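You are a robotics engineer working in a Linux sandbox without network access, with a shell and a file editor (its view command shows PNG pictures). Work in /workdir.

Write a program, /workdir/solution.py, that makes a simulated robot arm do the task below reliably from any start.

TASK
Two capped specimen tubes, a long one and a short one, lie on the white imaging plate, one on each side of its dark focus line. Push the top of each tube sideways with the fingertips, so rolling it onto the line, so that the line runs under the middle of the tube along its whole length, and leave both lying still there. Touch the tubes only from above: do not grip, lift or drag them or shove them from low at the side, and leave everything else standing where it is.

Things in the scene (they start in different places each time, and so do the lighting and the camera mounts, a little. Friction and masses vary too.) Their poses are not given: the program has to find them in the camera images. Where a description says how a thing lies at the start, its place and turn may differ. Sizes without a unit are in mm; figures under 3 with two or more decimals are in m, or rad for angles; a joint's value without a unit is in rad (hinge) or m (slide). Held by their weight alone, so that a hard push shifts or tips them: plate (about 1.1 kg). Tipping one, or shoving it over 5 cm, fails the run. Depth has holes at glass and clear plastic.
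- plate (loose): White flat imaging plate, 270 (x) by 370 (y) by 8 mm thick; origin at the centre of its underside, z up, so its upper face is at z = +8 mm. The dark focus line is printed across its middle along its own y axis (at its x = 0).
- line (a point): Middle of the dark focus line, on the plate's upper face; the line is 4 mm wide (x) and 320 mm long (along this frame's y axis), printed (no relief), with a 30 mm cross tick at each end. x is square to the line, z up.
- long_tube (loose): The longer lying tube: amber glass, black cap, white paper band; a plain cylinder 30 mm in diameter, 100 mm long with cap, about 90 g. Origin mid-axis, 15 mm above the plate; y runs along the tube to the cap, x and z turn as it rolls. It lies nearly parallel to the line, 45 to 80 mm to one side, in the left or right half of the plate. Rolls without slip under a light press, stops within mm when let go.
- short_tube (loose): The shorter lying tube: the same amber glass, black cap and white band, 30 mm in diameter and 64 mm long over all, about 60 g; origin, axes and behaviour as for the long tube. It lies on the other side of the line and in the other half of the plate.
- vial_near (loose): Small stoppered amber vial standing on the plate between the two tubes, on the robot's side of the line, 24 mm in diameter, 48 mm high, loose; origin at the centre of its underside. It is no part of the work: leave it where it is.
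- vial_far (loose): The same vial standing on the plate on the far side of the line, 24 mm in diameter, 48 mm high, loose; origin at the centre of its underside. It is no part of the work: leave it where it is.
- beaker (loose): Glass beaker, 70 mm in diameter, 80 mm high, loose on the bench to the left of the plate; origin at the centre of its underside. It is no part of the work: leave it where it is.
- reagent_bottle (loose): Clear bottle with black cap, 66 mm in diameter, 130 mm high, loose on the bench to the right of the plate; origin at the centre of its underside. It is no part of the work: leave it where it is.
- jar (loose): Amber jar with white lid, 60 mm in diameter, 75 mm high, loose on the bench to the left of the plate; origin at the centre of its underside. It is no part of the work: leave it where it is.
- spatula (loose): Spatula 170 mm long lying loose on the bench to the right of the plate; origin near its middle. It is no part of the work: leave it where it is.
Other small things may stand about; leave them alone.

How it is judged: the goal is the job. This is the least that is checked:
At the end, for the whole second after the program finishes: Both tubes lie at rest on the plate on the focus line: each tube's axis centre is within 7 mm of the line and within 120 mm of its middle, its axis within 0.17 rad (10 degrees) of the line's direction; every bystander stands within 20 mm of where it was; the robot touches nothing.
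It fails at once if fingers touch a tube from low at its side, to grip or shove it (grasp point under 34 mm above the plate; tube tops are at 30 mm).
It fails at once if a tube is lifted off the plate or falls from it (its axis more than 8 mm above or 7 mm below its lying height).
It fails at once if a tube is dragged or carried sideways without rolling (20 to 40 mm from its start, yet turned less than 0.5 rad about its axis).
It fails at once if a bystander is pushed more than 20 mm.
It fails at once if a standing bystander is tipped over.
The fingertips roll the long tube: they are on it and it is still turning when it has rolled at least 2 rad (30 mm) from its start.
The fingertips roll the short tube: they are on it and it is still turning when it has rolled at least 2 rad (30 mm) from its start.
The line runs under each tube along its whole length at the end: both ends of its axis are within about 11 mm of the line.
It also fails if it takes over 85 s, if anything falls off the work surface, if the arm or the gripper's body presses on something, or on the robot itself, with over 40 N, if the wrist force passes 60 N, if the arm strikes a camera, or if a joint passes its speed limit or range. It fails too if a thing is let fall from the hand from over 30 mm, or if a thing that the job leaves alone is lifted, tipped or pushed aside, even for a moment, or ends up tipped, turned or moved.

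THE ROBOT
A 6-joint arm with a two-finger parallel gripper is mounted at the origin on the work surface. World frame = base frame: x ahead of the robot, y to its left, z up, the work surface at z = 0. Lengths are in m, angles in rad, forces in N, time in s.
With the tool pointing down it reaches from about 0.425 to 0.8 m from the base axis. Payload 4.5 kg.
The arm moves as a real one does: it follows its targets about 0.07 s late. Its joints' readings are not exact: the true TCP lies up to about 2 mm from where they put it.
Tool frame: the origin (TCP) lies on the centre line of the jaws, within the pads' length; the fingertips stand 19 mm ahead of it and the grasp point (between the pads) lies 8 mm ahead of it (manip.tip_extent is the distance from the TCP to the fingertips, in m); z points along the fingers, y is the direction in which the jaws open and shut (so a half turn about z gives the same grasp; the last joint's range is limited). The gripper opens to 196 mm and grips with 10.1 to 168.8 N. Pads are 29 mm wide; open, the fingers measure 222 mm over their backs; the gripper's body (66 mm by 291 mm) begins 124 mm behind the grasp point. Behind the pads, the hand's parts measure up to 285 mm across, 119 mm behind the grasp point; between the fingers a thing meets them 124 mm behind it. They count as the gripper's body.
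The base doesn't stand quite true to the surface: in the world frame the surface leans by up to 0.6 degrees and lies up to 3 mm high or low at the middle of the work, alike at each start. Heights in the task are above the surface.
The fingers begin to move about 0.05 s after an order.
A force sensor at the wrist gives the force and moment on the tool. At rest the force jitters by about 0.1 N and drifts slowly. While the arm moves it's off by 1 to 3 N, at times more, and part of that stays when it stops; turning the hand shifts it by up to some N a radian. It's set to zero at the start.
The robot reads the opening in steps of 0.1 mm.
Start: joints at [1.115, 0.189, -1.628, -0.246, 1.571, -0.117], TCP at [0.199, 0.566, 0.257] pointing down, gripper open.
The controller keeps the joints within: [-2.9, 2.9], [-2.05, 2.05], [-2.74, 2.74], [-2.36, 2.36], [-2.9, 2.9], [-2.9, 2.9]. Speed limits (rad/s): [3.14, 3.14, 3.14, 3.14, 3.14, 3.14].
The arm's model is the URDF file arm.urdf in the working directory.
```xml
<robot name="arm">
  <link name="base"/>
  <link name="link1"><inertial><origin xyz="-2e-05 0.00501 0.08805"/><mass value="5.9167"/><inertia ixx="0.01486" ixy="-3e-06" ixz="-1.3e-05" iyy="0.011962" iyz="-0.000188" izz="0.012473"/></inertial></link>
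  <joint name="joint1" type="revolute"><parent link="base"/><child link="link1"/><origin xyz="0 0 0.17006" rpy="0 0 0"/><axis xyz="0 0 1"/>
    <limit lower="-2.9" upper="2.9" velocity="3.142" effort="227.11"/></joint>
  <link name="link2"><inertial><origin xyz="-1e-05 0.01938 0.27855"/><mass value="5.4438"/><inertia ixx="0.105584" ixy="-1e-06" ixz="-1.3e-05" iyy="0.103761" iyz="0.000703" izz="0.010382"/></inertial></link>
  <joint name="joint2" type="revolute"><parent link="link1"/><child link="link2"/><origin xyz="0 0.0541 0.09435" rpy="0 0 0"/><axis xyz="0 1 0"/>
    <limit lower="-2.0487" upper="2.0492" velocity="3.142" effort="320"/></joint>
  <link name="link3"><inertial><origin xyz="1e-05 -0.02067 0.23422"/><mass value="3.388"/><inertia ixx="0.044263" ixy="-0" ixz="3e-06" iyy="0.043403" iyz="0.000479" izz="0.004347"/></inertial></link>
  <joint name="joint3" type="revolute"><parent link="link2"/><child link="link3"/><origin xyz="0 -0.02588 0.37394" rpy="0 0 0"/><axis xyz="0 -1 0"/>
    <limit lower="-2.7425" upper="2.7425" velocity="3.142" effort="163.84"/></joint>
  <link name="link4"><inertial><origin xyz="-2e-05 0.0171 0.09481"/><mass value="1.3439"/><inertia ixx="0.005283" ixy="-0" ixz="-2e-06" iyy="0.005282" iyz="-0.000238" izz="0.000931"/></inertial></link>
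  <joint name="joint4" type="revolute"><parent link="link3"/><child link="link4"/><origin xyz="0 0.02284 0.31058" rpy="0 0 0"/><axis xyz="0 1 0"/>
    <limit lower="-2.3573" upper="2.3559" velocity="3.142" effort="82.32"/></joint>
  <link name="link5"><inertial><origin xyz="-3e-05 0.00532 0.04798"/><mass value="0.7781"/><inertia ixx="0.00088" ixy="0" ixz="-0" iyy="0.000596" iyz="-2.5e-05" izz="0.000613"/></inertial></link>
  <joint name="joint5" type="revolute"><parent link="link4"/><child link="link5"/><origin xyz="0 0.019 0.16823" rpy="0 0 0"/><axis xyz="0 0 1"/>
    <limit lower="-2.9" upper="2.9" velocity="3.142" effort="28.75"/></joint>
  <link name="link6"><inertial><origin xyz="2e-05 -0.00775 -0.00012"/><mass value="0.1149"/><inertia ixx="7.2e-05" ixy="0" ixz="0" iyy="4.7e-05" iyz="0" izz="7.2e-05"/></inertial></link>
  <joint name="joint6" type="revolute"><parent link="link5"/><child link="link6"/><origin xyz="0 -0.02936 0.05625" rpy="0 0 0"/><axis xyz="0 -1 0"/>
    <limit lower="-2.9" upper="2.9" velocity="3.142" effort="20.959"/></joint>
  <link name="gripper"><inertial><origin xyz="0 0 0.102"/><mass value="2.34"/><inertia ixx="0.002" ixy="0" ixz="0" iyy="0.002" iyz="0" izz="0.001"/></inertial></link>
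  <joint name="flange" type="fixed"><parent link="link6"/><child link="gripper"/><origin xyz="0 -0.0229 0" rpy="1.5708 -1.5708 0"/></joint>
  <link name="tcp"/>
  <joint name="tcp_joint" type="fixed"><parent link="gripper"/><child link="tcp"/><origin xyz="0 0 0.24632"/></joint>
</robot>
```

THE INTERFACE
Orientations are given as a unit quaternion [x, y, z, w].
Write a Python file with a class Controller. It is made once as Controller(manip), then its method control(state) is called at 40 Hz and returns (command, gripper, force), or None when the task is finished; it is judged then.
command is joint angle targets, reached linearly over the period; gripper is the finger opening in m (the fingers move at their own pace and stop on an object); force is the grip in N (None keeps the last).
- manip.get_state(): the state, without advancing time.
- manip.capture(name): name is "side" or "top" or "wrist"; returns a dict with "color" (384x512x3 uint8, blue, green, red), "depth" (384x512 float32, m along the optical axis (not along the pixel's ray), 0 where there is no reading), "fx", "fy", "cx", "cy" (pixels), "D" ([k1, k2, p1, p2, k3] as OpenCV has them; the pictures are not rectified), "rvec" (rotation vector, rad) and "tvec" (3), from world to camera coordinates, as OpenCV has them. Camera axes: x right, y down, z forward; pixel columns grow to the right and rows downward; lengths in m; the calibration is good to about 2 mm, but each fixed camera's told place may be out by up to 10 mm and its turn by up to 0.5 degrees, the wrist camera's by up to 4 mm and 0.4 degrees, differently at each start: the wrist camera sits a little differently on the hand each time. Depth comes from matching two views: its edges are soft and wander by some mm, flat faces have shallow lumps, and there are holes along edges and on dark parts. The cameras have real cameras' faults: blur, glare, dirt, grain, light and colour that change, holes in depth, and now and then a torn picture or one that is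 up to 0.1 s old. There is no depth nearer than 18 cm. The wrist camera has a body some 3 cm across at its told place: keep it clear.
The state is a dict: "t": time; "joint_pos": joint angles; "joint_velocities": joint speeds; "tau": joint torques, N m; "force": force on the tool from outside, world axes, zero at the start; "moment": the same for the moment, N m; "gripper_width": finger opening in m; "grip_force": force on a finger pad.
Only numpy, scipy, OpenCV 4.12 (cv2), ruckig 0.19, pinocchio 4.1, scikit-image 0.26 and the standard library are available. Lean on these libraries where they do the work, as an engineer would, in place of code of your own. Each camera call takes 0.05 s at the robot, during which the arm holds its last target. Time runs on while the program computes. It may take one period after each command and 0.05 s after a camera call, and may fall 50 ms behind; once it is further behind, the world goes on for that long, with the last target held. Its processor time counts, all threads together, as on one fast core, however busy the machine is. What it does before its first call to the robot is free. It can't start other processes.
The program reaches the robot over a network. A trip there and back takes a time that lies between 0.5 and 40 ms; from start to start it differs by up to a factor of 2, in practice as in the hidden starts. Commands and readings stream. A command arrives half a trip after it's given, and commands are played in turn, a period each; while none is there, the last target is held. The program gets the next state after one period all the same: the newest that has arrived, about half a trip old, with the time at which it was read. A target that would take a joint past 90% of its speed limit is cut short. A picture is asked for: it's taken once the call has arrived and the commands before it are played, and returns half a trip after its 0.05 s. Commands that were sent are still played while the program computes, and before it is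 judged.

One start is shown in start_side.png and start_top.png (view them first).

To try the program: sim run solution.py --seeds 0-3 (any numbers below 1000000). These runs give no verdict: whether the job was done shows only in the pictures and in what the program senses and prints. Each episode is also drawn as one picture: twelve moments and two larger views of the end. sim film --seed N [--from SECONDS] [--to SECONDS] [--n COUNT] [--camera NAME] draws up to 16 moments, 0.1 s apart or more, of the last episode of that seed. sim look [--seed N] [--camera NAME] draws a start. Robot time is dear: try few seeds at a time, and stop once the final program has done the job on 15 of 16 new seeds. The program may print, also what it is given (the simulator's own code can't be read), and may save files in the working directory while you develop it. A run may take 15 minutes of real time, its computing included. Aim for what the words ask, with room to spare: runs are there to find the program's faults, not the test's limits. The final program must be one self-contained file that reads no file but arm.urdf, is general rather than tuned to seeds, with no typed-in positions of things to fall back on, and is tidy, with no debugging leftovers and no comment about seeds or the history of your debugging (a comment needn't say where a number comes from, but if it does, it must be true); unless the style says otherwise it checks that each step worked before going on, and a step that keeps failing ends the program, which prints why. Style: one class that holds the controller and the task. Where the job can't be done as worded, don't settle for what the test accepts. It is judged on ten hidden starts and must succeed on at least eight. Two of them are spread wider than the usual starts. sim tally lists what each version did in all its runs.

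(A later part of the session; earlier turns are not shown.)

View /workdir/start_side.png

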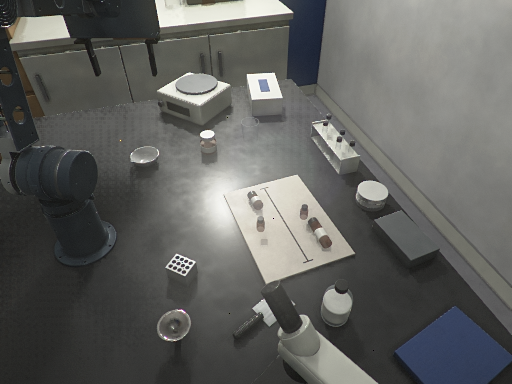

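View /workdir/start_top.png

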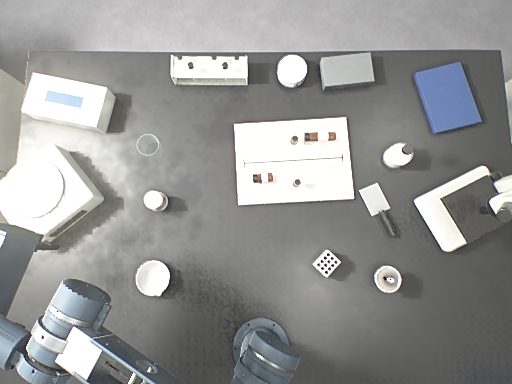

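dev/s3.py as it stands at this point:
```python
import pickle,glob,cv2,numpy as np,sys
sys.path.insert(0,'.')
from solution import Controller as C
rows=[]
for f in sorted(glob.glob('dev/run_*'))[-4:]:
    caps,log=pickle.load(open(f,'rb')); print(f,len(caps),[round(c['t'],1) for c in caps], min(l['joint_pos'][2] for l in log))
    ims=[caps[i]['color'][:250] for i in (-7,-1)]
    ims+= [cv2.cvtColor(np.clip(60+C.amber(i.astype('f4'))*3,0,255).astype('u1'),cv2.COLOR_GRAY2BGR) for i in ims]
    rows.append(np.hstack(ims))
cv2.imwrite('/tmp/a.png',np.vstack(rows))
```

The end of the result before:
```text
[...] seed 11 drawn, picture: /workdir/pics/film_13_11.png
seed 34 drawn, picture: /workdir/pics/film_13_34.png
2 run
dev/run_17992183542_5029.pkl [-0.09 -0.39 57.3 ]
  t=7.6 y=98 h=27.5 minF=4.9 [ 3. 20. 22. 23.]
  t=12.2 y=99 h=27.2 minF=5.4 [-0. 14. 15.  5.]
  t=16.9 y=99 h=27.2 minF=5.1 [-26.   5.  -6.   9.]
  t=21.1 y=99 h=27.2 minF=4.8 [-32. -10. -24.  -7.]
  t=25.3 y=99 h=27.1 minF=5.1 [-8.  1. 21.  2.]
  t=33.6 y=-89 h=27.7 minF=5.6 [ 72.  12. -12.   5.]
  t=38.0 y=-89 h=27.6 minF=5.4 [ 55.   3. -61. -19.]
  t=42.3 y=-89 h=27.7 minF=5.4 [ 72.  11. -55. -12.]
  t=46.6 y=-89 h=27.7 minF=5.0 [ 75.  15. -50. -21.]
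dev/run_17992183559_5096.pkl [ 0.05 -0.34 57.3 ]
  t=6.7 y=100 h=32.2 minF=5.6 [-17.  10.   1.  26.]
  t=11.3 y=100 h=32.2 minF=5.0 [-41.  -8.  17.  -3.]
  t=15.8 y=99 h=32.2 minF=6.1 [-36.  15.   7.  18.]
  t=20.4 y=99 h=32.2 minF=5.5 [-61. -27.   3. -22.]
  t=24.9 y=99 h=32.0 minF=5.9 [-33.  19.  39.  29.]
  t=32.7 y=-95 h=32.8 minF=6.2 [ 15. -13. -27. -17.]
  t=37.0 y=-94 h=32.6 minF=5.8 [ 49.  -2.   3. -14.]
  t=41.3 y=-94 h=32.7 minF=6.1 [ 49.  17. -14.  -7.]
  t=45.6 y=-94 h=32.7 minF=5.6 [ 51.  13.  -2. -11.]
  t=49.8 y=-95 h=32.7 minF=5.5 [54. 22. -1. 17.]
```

```bash
cd /workdir; sed -n 1,300p solution.py; awk 'length>110' solution.py
```

```bash
cd /workdir; sim run solution.py --seeds 1000-1003
```

```text
"""Roll two lying tubes onto the focus line of the imaging plate with the fingertips.

The top camera finds the plate; the wrist camera finds the line and the tubes. A tube
under a flat fingertip travels half as far as the finger and so runs off the tip after
one tip width: each tube is rolled in several short strokes, with a look after each.
"""
from types import SimpleNamespace

import cv2
import numpy as np
import pinocchio as pin
import ruckig
from scipy import ndimage


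class Controller:
    DT = 0.025
    TIME_LIMIT = 85.0

    # Sizes of the things (m). Spans run along a tube's axis, from its middle to the cap.
    PLATE_SIZE = (0.270, 0.370)
    PLATE_THICKNESS = 0.008
    LINE_LENGTH = 0.320
    RADIUS = 0.015
    TUBES = {
        "long": dict(length=0.100, glass=((-0.050, -0.025), (0.007, 0.035)), opening=0.050),
        "short": dict(length=0.064, glass=((-0.032, -0.015), (0.005, 0.017)), opening=0.026),
    }

    # The hand and the arm (m, rad).
    DOWN = np.diag([1.0, -1.0, -1.0])
    FINGER_HALF_WIDTH = 0.012   # to the fingers' front face, as the wrist camera sees it
    SENSOR_TO_TIP = 0.25
    NEAR_REACH = 0.425
    CLEAR_HEIGHT = 0.09         # fingertips above the plate when crossing the vials

    # Strokes (m, rad, s, N).
    MAX_ROLL = 0.016            # keeps the tube well inside the flat of the tips
    MAX_TURN = 0.06
    STROKE_SPEED = 0.035
    STROKE_TIME = 10.0          # allowance for one stroke and the looks after it
    TOUCH_FORCE = 2.5
    PRESS_FORCE = 6.0
    LOOSE_FORCE = 1.5
    MAX_FORCE = 25.0
    PRESS_GAIN = 0.0005         # m/s of height per N of force error
    LEVEL_GAIN = 0.1            # rad of hand tilt per m that the load lies off centre

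    # Offset from the line and skew (m, rad): aimed for, and accepted in the end.
    AIM = (0.0015, 0.03)
    ACCEPT = (0.0035, 0.06)
    MIN_MATCH = 1.3             # of at most 3

    class Failure(Exception):
        """A step failed for good."""

    def __init__(self, manip):
        self.manip = manip
        self.model = pin.buildModelFromUrdf("arm.urdf")
        self.data = self.model.createData()
        self.tcp = self.model.getFrameId("tcp")
        self.otg = ruckig.Ruckig(6, self.DT)
        self.motion = ruckig.InputParameter(6)
        self.motion_out = ruckig.OutputParameter(6)
        self.state = None
        self.q = None               # last joint targets
        self.pose = None            # last fingertip target: x, y, z, roll, pitch, yaw
        self.opening = 0.04
        self.plate = None           # frame on the plate's face, at the middle of the line
        self.camera_shift = np.zeros(3)
        self.tilt = 0.0             # of the hand, so that both fingers share the load
        self.task = self.run()

    def control(self, state):
        self.state = state
        try:
            next(self.task)
        except StopIteration:
            return None
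        return self.q, self.opening, 40.0

    # ------------------------------------------------------------------ task

    def run(self):
        self.q = np.array(self.state["joint_pos"], float)
        hand = self.forward(self.q)
        tip = hand.act(np.array([0.0, 0.0, self.manip.tip_extent]))
        self.pose = np.r_[tip, pin.rpy.matrixToRpy(hand.rotation @ self.DOWN)]
        try:
            yield from self.retry("find the plate", self.find_plate)
            yield from self.overlook()
            yield from self.retry("see the fingers", self.align_camera)
            yield from self.retry("find the line", self.find_frame)
            tubes = yield from self.retry("find the tubes", self.find_tubes)
            astray = tubes
            for _ in range(3):
                for tube in astray:
                    yield from self.place(tube)
                yield from self.overlook()
                for tube in tubes:
                    yield from self.measure(tube)
                astray = [tube for tube in tubes if not self.within(tube, self.ACCEPT)]
                if not astray:
                    print("Both tubes lie on the line.")
                    return
            raise self.Failure(f"the {astray[0].name} tube does not settle on the line")
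        except self.Failure as failure:
            print(f"Stopped at {self.state['t']:.1f} s: {failure}")
            self.motion.current_velocity = self.motion.current_acceleration = [0.0] * 6
            yield from self.move(self.pose + [0, 0, 0.03, 0, 0, 0])
            yield from self.wait(0.2)

    def retry(self, what, step, *args):
        """Repeat a looking step until it gives a result, shifting the view past dirt and glare."""
        for attempt in range(6):
            if attempt in (2, 4):
                yaw = self.pose[5]
                yield from self.move(self.pose + [-0.012 * np.cos(yaw), -0.012 * np.sin(yaw), 0.02, 0, 0, 0])
                yield from self.wait(0.25)
            result = step(*args)
            if result is not None:
                return result
            yield from self.wait(0.1)
        raise self.Failure(f"could not {what}")

    @staticmethod
    def within(tube, limits):
        return abs(tube.x) < limits[0] and abs(tube.skew) < limits[1]

    def overlook(self):
        """Bring the wrist camera above the middle of the plate."""
        yield from self.travel(self.over(-0.075, 0.0, 0.20))
        yield from self.wait(0.35)

    def look_pose(self, tube):
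        """Fingers drawn back out of the picture; near the base they go up instead."""
        back, height = 0.035, 2 * self.RADIUS + 0.025
        cramped = max(0.0, self.NEAR_REACH - np.hypot(*self.over(tube.x - back, tube.y, 0)[:2]))
        return self.over(tube.x - back + 0.25 * cramped, tube.y, height + 1.2 * cramped)

    def measure(self, tube):
        yield from self.retry(f"see the {tube.name} tube", self.track, tube)
        print(f"{self.state['t']:5.1f} s  {tube.name} tube: {tube.x * 1e3:+.1f} mm from the line, "
              f"{tube.y * 1e3:+.1f} mm along it, skew {np.degrees(tube.skew):+.1f} deg")

    def place(self, tube):
        """Roll one tube, stroke by stroke, until the camera sees it on the line."""
        self.check_time()
        self.opening = tube.opening
        yield from self.travel(self.look_pose(tube))
        yield from self.wait(0.25)
        yield from self.measure(tube)
        trims = stalls = 0
        while trims < 2 and not self.within(tube, self.AIM):
            self.check_time()
            start, nearly = tube.x, abs(tube.x) < self.ACCEPT[0]
            roll = -tube.x / max(1, np.ceil(abs(tube.x) / self.MAX_ROLL))
            yield from self.stroke(tube, roll, np.clip(-tube.skew, -self.MAX_TURN, self.MAX_TURN))
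            yield from self.move(self.look_pose(tube))
            yield from self.wait(0.25)
            yield from self.measure(tube)
            trims += nearly
            stalls = 0 if nearly or abs(tube.x) < abs(start) - 0.3 * abs(roll) else stalls + 1
            if stalls == 3:
                raise self.Failure(f"the {tube.name} tube does not follow the strokes")

    def check_time(self):
        if self.state["t"] > self.TIME_LIMIT - self.STROKE_TIME:
            raise self.Failure("no time is left for another stroke")

    def stroke(self, tube, roll, turn):
        """Press on the tube's top, roll it by `roll` while steering it by `turn`, let go."""
        def fingers(share):
            # The tips go twice as far as the tube, whose top crosses their flat symmetrically.
            travel = roll * (2 * share - 0.5)
            heading = tube.skew + turn * share / 2
            return self.over(tube.x + travel * np.cos(heading), tube.y + travel * np.sin(heading),
                             height, tube.skew + turn * share)

        def press():
            force = self.load()[0] - zero[0]
            if force > self.MAX_FORCE:
                raise self.Failure(f"too much force on the {tube.name} tube")
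            return force

        def regulate():
            return self.PRESS_GAIN * (press() - self.PRESS_FORCE) * self.DT

        # Until the top has been felt, its height is only as good as the camera's calibration.
        height = 2 * self.RADIUS + 0.010 if tube.top is None else tube.top + 0.002
        yield from self.move(fingers(0) + [0, 0, 0.008, 0, 0, 0], handover=0.006)
        yield from self.move(fingers(0))
        yield from self.wait(0.2)
        zero = np.zeros(2)
        for _ in range(4):
            yield
            zero += self.load() / 4

        firm = 0
        while firm < 6:
            height += regulate() if press() > self.TOUCH_FORCE else -0.005 * self.DT
            if height < 2 * self.RADIUS - 0.012:
                raise self.Failure(f"the fingers did not meet the {tube.name} tube")
            yield from self.step(fingers(0))
            firm = firm + 1 if press() > 0.7 * self.PRESS_FORCE else 0
        tube.top = height

        ramp = np.linspace(0, 1, round(max(3 * abs(roll) / self.STROKE_SPEED, 0.6) / self.DT))
        loose, loads = 0, []
        for share in np.r_[ramp ** 2 * (3 - 2 * ramp), np.ones(6)]:
            height += regulate()
            yield from self.step(fingers(share))
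            loads.append(self.load() - zero)
            loose = loose + 1 if press() < self.LOOSE_FORCE else 0
            if loose == 8:
                print(f"The fingers lost the {tube.name} tube; looking again.")
                break

        # Unload slowly: a quick lift flicks the tube backwards.
        pressed = height
        while press() > self.LOOSE_FORCE and height < pressed + 0.004:
            height += 0.004 * self.DT
            yield from self.step(fingers(share))
        yield from self.move(fingers(share) + [0, 0, 0.015, 0, 0, 0], handover=0.010)
        tube.x += roll * share

        # One finger alone rolls the tube but cannot steer it: tilt the hand to even the load.
        force, moment = np.mean(loads, axis=0)
        self.tilt += self.LEVEL_GAIN * np.clip(moment / max(force, self.PRESS_FORCE), -0.04, 0.04)

    def load(self):
        """Force out of the plate, and moment about the rolling direction at the fingertips."""
        force, moment = (np.asarray(self.state[key]) @ self.plate.rotation for key in ("force", "moment"))
        return np.array([force[2], moment[0] - self.SENSOR_TO_TIP * force[1]])

    # ---------------------------------------------------------------- motion

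    def over(self, x, y, height, skew=0.0):
        """Fingertip pose over a place on the plate, the jaws along the line turned by skew."""
        frame = self.plate * self.offset(x, y, height, skew)
        return np.r_[frame.translation, pin.rpy.matrixToRpy(frame.rotation) + [self.tilt, 0, 0]]

    def forward(self, q):
        pin.framesForwardKinematics(self.model, self.data, q)
        return self.data.oMf[self.tcp].copy()

    def step(self, pose):
        """Command a fingertip pose, hand pointing down, for one period."""
        rotation = pin.rpy.rpyToMatrix(pose[3:]) @ self.DOWN
        position = pose[:3] - rotation[:, 2] * self.manip.tip_extent
        q = self.q.copy()
        for _ in range(10):
            hand = self.forward(q)
            error = np.r_[position - hand.translation, pin.log3(rotation @ hand.rotation.T)]
            if np.abs(error).max() < 1e-7:
                break
            jacobian = pin.computeFrameJacobian(self.model, self.data, q, self.tcp,
                                                pin.LOCAL_WORLD_ALIGNED)
            q += np.linalg.solve(jacobian, error)
        allowed = (q > self.model.lowerPositionLimit + 0.03) & (q < self.model.upperPositionLimit - 0.03)
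        if np.abs(error).max() > 1e-4 or not allowed.all():
            raise self.Failure("a pose is out of reach")
        self.q, self.pose = q, np.array(pose)
        yield

    def travel(self, pose):
        """Go to a distant pose, keeping above the things on the plate."""
        clear = self.plate.translation[2] + self.CLEAR_HEIGHT
        for waypoint in (self.pose.copy(), pose.copy()):
            if waypoint[2] < clear:
                waypoint[2] = clear
                yield from self.move(waypoint, handover=0.012, fast=True)
        yield from self.move(pose, fast=True)

    def move(self, pose, handover=0.0, fast=False):
        """Move to a pose, or until `handover` short of it to flow into the next move."""
        motion = self.motion
        motion.current_position = self.pose
        motion.target_position = pose
        motion.max_velocity = [0.4] * 3 + [1.2] * 3 if fast else [0.2] * 3 + [0.6] * 3
        motion.max_acceleration = [1.0] * 3 + [3.0] * 3
        motion.max_jerk = [8.0] * 3 + [25.0] * 3
        while True:
            result = self.otg.update(motion, self.motion_out)
            self.motion_out.pass_to_input(motion)
            yield from self.step(np.array(self.motion_out.new_position))
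            if result != ruckig.Result.Working or np.linalg.norm(self.pose[:3] - pose[:3]) < handover:
                return

    def wait(self, seconds):
        for _ in range(round(seconds / self.DT)):
            yield

    # ------------------------------------------------------------ perception

    def capture(self, name):
        shot = self.manip.capture(name)
        pose = pin.SE3(cv2.Rodrigues(np.array(shot["rvec"], float))[0],
                       np.array(shot["tvec"], float).ravel()).inverse()
        if name == "wrist":
```

```text
seed 1000: ran (51.86 s)
  peaks (forces smoothed over 0.04 s; joint_speed as a share of its limit): {'wrist_N': 10.92, 'joint_speed': 0.35}
  printed:
      4.3 s  short tube: -61.8 mm from the line, +88.0 mm along it, skew -1.3 deg
     10.9 s  short tube: -46.8 mm from the line, +89.0 mm along it, skew -0.1 deg
     15.6 s  short tube: -31.6 mm from the line, +89.0 mm along it, skew -0.1 deg
     20.2 s  short tube: -16.0 mm from the line, +89.0 mm along it, skew -0.1 deg
     24.8 s  short tube: -0.7 mm from the line, +88.0 mm along it, skew +0.1 deg
     26.8 s  long tube: +64.3 mm from the line, -92.0 mm along it, skew +1.5 deg
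     32.8 s  long tube: +51.2 mm from the line, -92.0 mm along it, skew +0.1 deg
     36.9 s  long tube: +38.0 mm from the line, -92.0 mm along it, skew -0.1 deg
     40.9 s  long tube: +25.1 mm from the line, -92.0 mm along it, skew -0.1 deg
     44.9 s  long tube: +12.2 mm from the line, -92.0 mm along it, skew -0.1 deg
     48.9 s  long tube: -0.1 mm from the line, -92.0 mm along it, skew +0.1 deg
     50.4 s  short tube: -0.9 mm from the line, +91.0 mm along it, skew +0.1 deg
     50.4 s  long tube: -0.2 mm from the line, -91.0 mm along it, skew +0.1 deg
    Both tubes lie on the line.
seed 1001: ran (51.74 s)
  peaks (forces smoothed over 0.04 s; joint_speed as a share of its limit): {'wrist_N': 10.91, 'joint_speed': 0.33}
  printed:
      4.3 s  short tube: -77.7 mm from the line, +89.0 mm along it, skew +2.8 deg
     10.4 s  short tube: -62.9 mm from the line, +90.0 mm along it, skew -0.1 deg
     15.1 s  short tube: -47.6 mm from the line, +90.0 mm along it, skew -0.1 deg
     19.7 s  short tube: -31.9 mm from the line, +91.0 mm along it, skew -0.1 deg
     24.4 s  short tube: -15.9 mm from the line, +91.0 mm along it, skew -0.1 deg
     29.1 s  short tube: -0.8 mm from the line, +91.0 mm along it, skew +0.1 deg
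     31.1 s  long tube: +49.6 mm from the line, -102.0 mm along it, skew -2.2 deg
     36.5 s  long tube: +37.1 mm from the line, -101.0 mm along it, skew -0.1 deg
     40.7 s  long tube: +24.3 mm from the line, -101.0 mm along it, skew +0.1 deg
     44.7 s  long tube: +12.5 mm from the line, -100.0 mm along it, skew -0.1 deg
     48.7 s  long tube: -0.2 mm from the line, -99.0 mm along it, skew +0.1 deg
     50.3 s  short tube: -0.7 mm from the line, +94.0 mm along it, skew -0.1 deg
     50.3 s  long tube: +0.1 mm from the line, -100.0 mm along it, skew +0.2 deg
    Both tubes lie on the line.
seed 1002: ran (57.88 s)
  peaks (forces smoothed over 0.04 s; joint_speed as a share of its limit): {'wrist_N': 10.82, 'joint_speed': 0.34}
  printed:
      4.2 s  long tube: -67.8 mm from the line, +94.0 mm along it, skew -2.2 deg
     11.5 s  long tube: -54.8 mm from the line, +94.0 mm along it, skew +0.1 deg
     15.9 s  long tube: -41.6 mm from the line, +94.0 mm along it, skew -0.1 deg
     20.3 s  long tube: -28.6 mm from the line, +94.0 mm along it, skew -0.1 deg
     24.8 s  long tube: -14.3 mm from the line, +94.0 mm along it, skew -0.1 deg
     29.4 s  long tube: -1.1 mm from the line, +94.0 mm along it, skew +0.2 deg
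     31.4 s  short tube: +75.2 mm from the line, -99.0 mm along it, skew -1.0 deg
     38.0 s  short tube: +59.9 mm from the line, -99.0 mm along it, skew +0.1 deg
     42.3 s  short tube: +44.6 mm from the line, -98.0 mm along it, skew +0.1 deg
     46.5 s  short tube: +29.5 mm from the line, -97.0 mm along it, skew +0.1 deg
     50.7 s  short tube: +13.6 mm from the line, -97.0 mm along it, skew -0.1 deg
     54.9 s  short tube: -0.3 mm from the line, -96.0 mm along it, skew +0.1 deg
     56.4 s  long tube: -1.2 mm from the line, +96.0 mm along it, skew +0.1 deg
     56.4 s  short tube: -0.2 mm from the line, -96.0 mm along it, skew +0.1 deg
    Both tubes lie on the line.
seed 1003: ran (52.05 s, 0.05 s of it while the program computed)
  peaks (forces smoothed over 0.04 s; joint_speed as a share of its limit): {'wrist_N': 10.61, 'joint_speed': 0.36}
  printed:
      4.2 s  short tube: -53.7 mm from the line, +97.0 mm along it, skew -2.2 deg
     10.5 s  short tube: -41.0 mm from the line, +97.0 mm along it, skew -0.1 deg
     14.9 s  short tube: -27.5 mm from the line, +97.0 mm along it, skew +0.1 deg
     19.4 s  short tube: -14.0 mm from the line, +97.0 mm along it, skew -0.1 deg
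     23.9 s  short tube: -0.9 mm from the line, +97.0 mm along it, skew +0.1 deg
     25.9 s  long tube: +78.3 mm from the line, -95.0 mm along it, skew +0.6 deg
     31.8 s  long tube: +62.0 mm from the line, -95.0 mm along it, skew -0.1 deg
     36.1 s  long tube: +46.4 mm from the line, -94.0 mm along it, skew +0.1 deg
     40.5 s  long tube: +30.9 mm from the line, -94.0 mm along it, skew -0.1 deg
     44.8 s  long tube: +15.3 mm from the line, -93.0 mm along it, skew +0.1 deg
     49.0 s  long tube: +0.2 mm from the line, -93.0 mm along it, skew -0.0 deg
     50.5 s  short tube: -1.2 mm from the line, +100.0 mm along it, skew -0.1 deg
     50.5 s  long tube: +0.1 mm from the line, -92.0 mm along it, skew -0.1 deg
    Both tubes lie on the line.
seed 1000 drawn, picture: /workdir/pics/film_17_1000.png
seed 1001 drawn, picture: /workdir/pics/film_17_1001.png
seed 1002 drawn, picture: /workdir/pics/film_17_1002.png
seed 1003 drawn, picture: /workdir/pics/film_17_1003.png
4 run
```

```bash
cd /workdir; sim run solution.py --seeds 1004-1009 > dev/b1.txt; sim run solution.py --seeds 1010-1015 > dev/b2.txt; cat dev/b1.txt dev/b2.txt | grep -v drawn | awk '/^seed|peaks|Both|Stopped|lost|Error|Trace/{ if(/Both|Stopped/){print p2; print p1}; print; next} /tube:/{p2=p1;p1=$0}'; grep -c tube: dev/b1.txt dev/b2.txt; sim tally solution.py
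```

```text
seed 1004: ran (48.53 s)
  peaks (forces smoothed over 0.04 s; joint_speed as a share of its limit): {'wrist_N': 11.09, 'joint_speed': 0.34}
     47.0 s  long tube: -0.6 mm from the line, +102.0 mm along it, skew +0.2 deg
     47.0 s  short tube: -0.3 mm from the line, -90.0 mm along it, skew -0.2 deg
    Both tubes lie on the line.
seed 1005: ran (53.1 s)
  peaks (forces smoothed over 0.04 s; joint_speed as a share of its limit): {'wrist_N': 10.67, 'joint_speed': 0.34}
     51.6 s  long tube: -1.3 mm from the line, +104.0 mm along it, skew -0.1 deg
     51.6 s  short tube: +0.5 mm from the line, -95.0 mm along it, skew +0.1 deg
    Both tubes lie on the line.
seed 1006: ran (49.95 s)
  peaks (forces smoothed over 0.04 s; joint_speed as a share of its limit): {'wrist_N': 11.28, 'joint_speed': 0.31}
     48.5 s  short tube: -0.5 mm from the line, +92.0 mm along it, skew +0.1 deg
     48.5 s  long tube: -0.2 mm from the line, -96.0 mm along it, skew +0.1 deg
    Both tubes lie on the line.
seed 1007: ran (48.43 s)
  peaks (forces smoothed over 0.04 s; joint_speed as a share of its limit): {'wrist_N': 11.6, 'joint_speed': 0.32}
     46.9 s  long tube: -0.8 mm from the line, +100.0 mm along it, skew +0.1 deg
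     46.9 s  short tube: -0.3 mm from the line, -105.0 mm along it, skew -0.1 deg
    Both tubes lie on the line.
seed 1008: ran (43.73 s)
  peaks (forces smoothed over 0.04 s; joint_speed as a share of its limit): {'wrist_N': 10.7, 'joint_speed': 0.37}
     42.2 s  long tube: -1.0 mm from the line, +102.0 mm along it, skew -0.1 deg
     42.2 s  short tube: -0.3 mm from the line, -97.0 mm along it, skew +0.0 deg
    Both tubes lie on the line.
seed 1009: ran (44.1 s)
  peaks (forces smoothed over 0.04 s; joint_speed as a share of its limit): {'wrist_N': 11.21, 'joint_speed': 0.31}
     42.6 s  long tube: -0.3 mm from the line, +96.0 mm along it, skew -0.1 deg
     42.6 s  short tube: -0.1 mm from the line, -101.0 mm along it, skew -0.1 deg
    Both tubes lie on the line.
seed 1010: ran (44.9 s)
  peaks (forces smoothed over 0.04 s; joint_speed as a share of its limit): {'wrist_N': 10.62, 'joint_speed': 0.36}
     43.4 s  long tube: -1.0 mm from the line, +100.0 mm along it, skew +0.1 deg
     43.4 s  short tube: -0.4 mm from the line, -94.0 mm along it, skew -0.2 deg
    Both tubes lie on the line.
seed 1011: ran (58.3 s, 0.06 s of it while the program computed)
  peaks (forces smoothed over 0.04 s; joint_speed as a share of its limit): {'wrist_N': 11.36, 'joint_speed': 0.33}
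     56.8 s  long tube: -1.0 mm from the line, +94.0 mm along it, skew +0.1 deg
     56.8 s  short tube: -0.5 mm from the line, -95.0 mm along it, skew -0.1 deg
    Both tubes lie on the line.
seed 1012: ran (56.43 s, 0.06 s of it while the program computed)
  peaks (forces smoothed over 0.04 s; joint_speed as a share of its limit): {'wrist_N': 10.75, 'joint_speed': 0.35}
     54.9 s  long tube: -0.6 mm from the line, +100.0 mm along it, skew +0.1 deg
     54.9 s  short tube: -0.4 mm from the line, -93.0 mm along it, skew -0.1 deg
    Both tubes lie on the line.
seed 1013: ran (52.12 s)
  peaks (forces smoothed over 0.04 s; joint_speed as a share of its limit): {'wrist_N': 10.94, 'joint_speed': 0.32}
     50.6 s  short tube: -1.3 mm from the line, +91.0 mm along it, skew +0.4 deg
     50.6 s  long tube: -0.4 mm from the line, -94.0 mm along it, skew +0.1 deg
    Both tubes lie on the line.
seed 1014: ran (51.13 s)
  peaks (forces smoothed over 0.04 s; joint_speed as a share of its limit): {'wrist_N': 10.52, 'joint_speed': 0.37}
     49.6 s  long tube: -1.0 mm from the line, +92.0 mm along it, skew +0.2 deg
     49.6 s  short tube: -0.4 mm from the line, -94.0 mm along it, skew -0.1 deg
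    Both tubes lie on the line.
seed 1015: ran (55.17 s)
  peaks (forces smoothed over 0.04 s; joint_speed as a share of its limit): {'wrist_N': 11.06, 'joint_speed': 0.39}
     53.7 s  short tube: -0.5 mm from the line, +86.0 mm along it, skew +0.3 deg
     53.7 s  long tube: +0.3 mm from the line, -102.0 mm along it, skew +0.1 deg
    Both tubes lie on the line.
dev/b1.txt:72
dev/b2.txt:80
version 1, dev/explore.py: 2 runs, on seeds 0-1; peak wrist force 3 N, highest fall 0 mm, largest shift of a thing to be left alone 0 mm
version 2, dev/logged.py: 1 runs, on seeds 0; peak wrist force 9 N, highest fall 0 mm, largest shift of a thing to be left alone 0 mm
version 3, dev/logged.py: 1 runs, on seeds 1; peak wrist force 11 N, highest fall 0 mm, largest shift of a thing to be left alone 0 mm
version 4, dev/logged.py: 4 runs, on seeds 6,9,11,22; peak wrist force 12 N, highest fall 0 mm, largest shift of a thing to be left alone 0 mm
version 5, dev/logged.py: 3 runs, on seeds 6,22,34; peak wrist force 11 N, highest fall 0 mm, largest shift of a thing to be left alone 0 mm
version 6, dev/logged.py: 2 runs, on seeds 11,34; peak wrist force 12 N, highest fall 0 mm, largest shift of a thing to be left alone 0 mm
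version 7, solution.py as it stands: 16 runs, on seeds 1000-1015; peak wrist force 12 N, highest fall 0 mm, largest shift of a thing to be left alone 0 mm
```

```bash
cd /workdir; python3 -c "
import cv2,numpy as np,glob
a=[cv2.putText(cv2.imread(glob.glob(f'pics/film_*_{s}.png')[0])[675:965,70:560].copy(),str(s),(5,20),0,.7,(0,255,255),2) for s in range(1000,1016)]
cv2.imwrite('/tmp/a.png',np.vstack([np.hstack(a[i:i+4]) for i in range(0,16,4)]))"; grep -n "print\|seed\|phase" solution.py; rm -rf __pycache__
```

View /tmp/a.png

```text
104:                    print("Both tubes lie on the line.")
108:            print(f"Stopped at {self.state['t']:.1f} s: {failure}")
143:        print(f"{self.state['t']:5.1f} s  {tube.name} tube: {tube.x * 1e3:+.1f} mm from the line, "
216:                print(f"The fingers lost the {tube.name} tube; looking again.")
```

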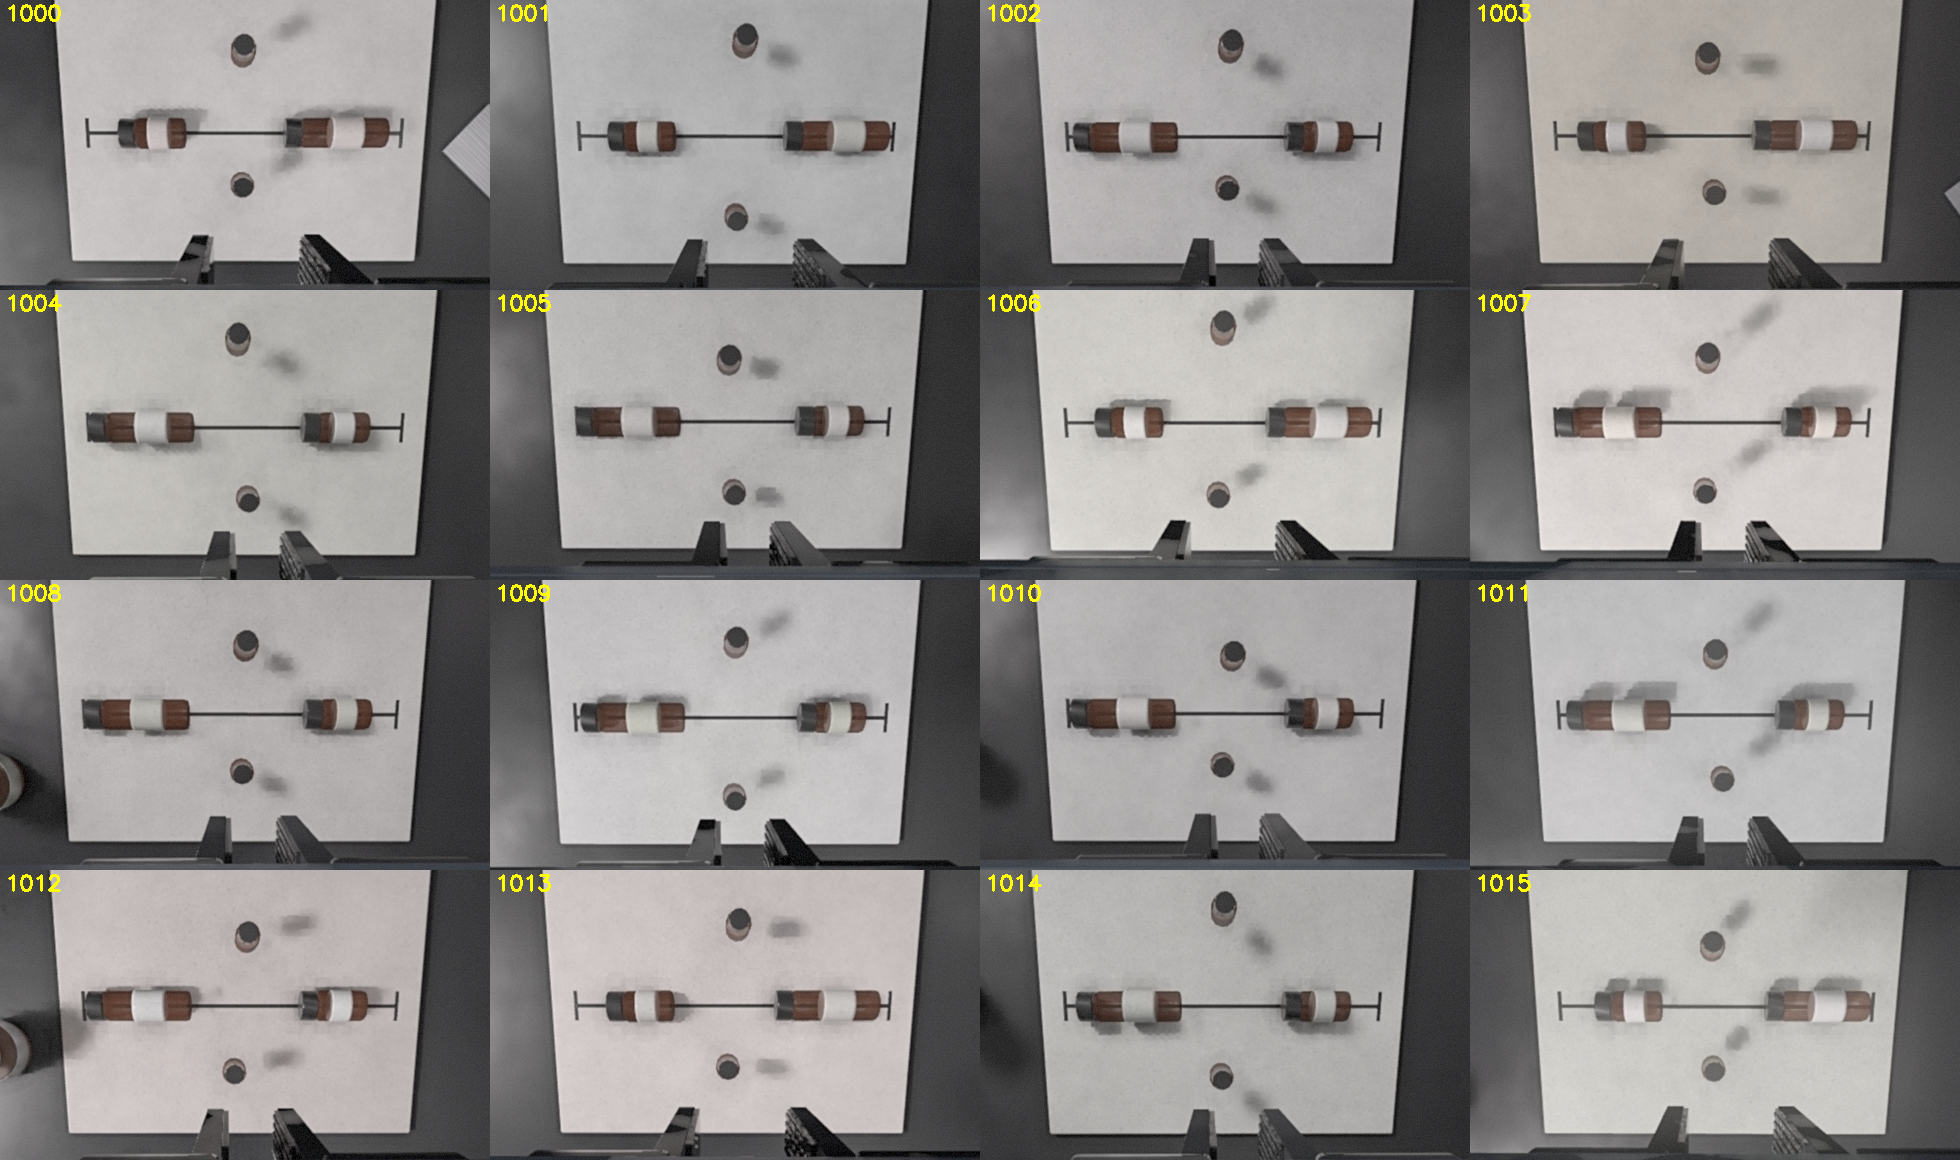

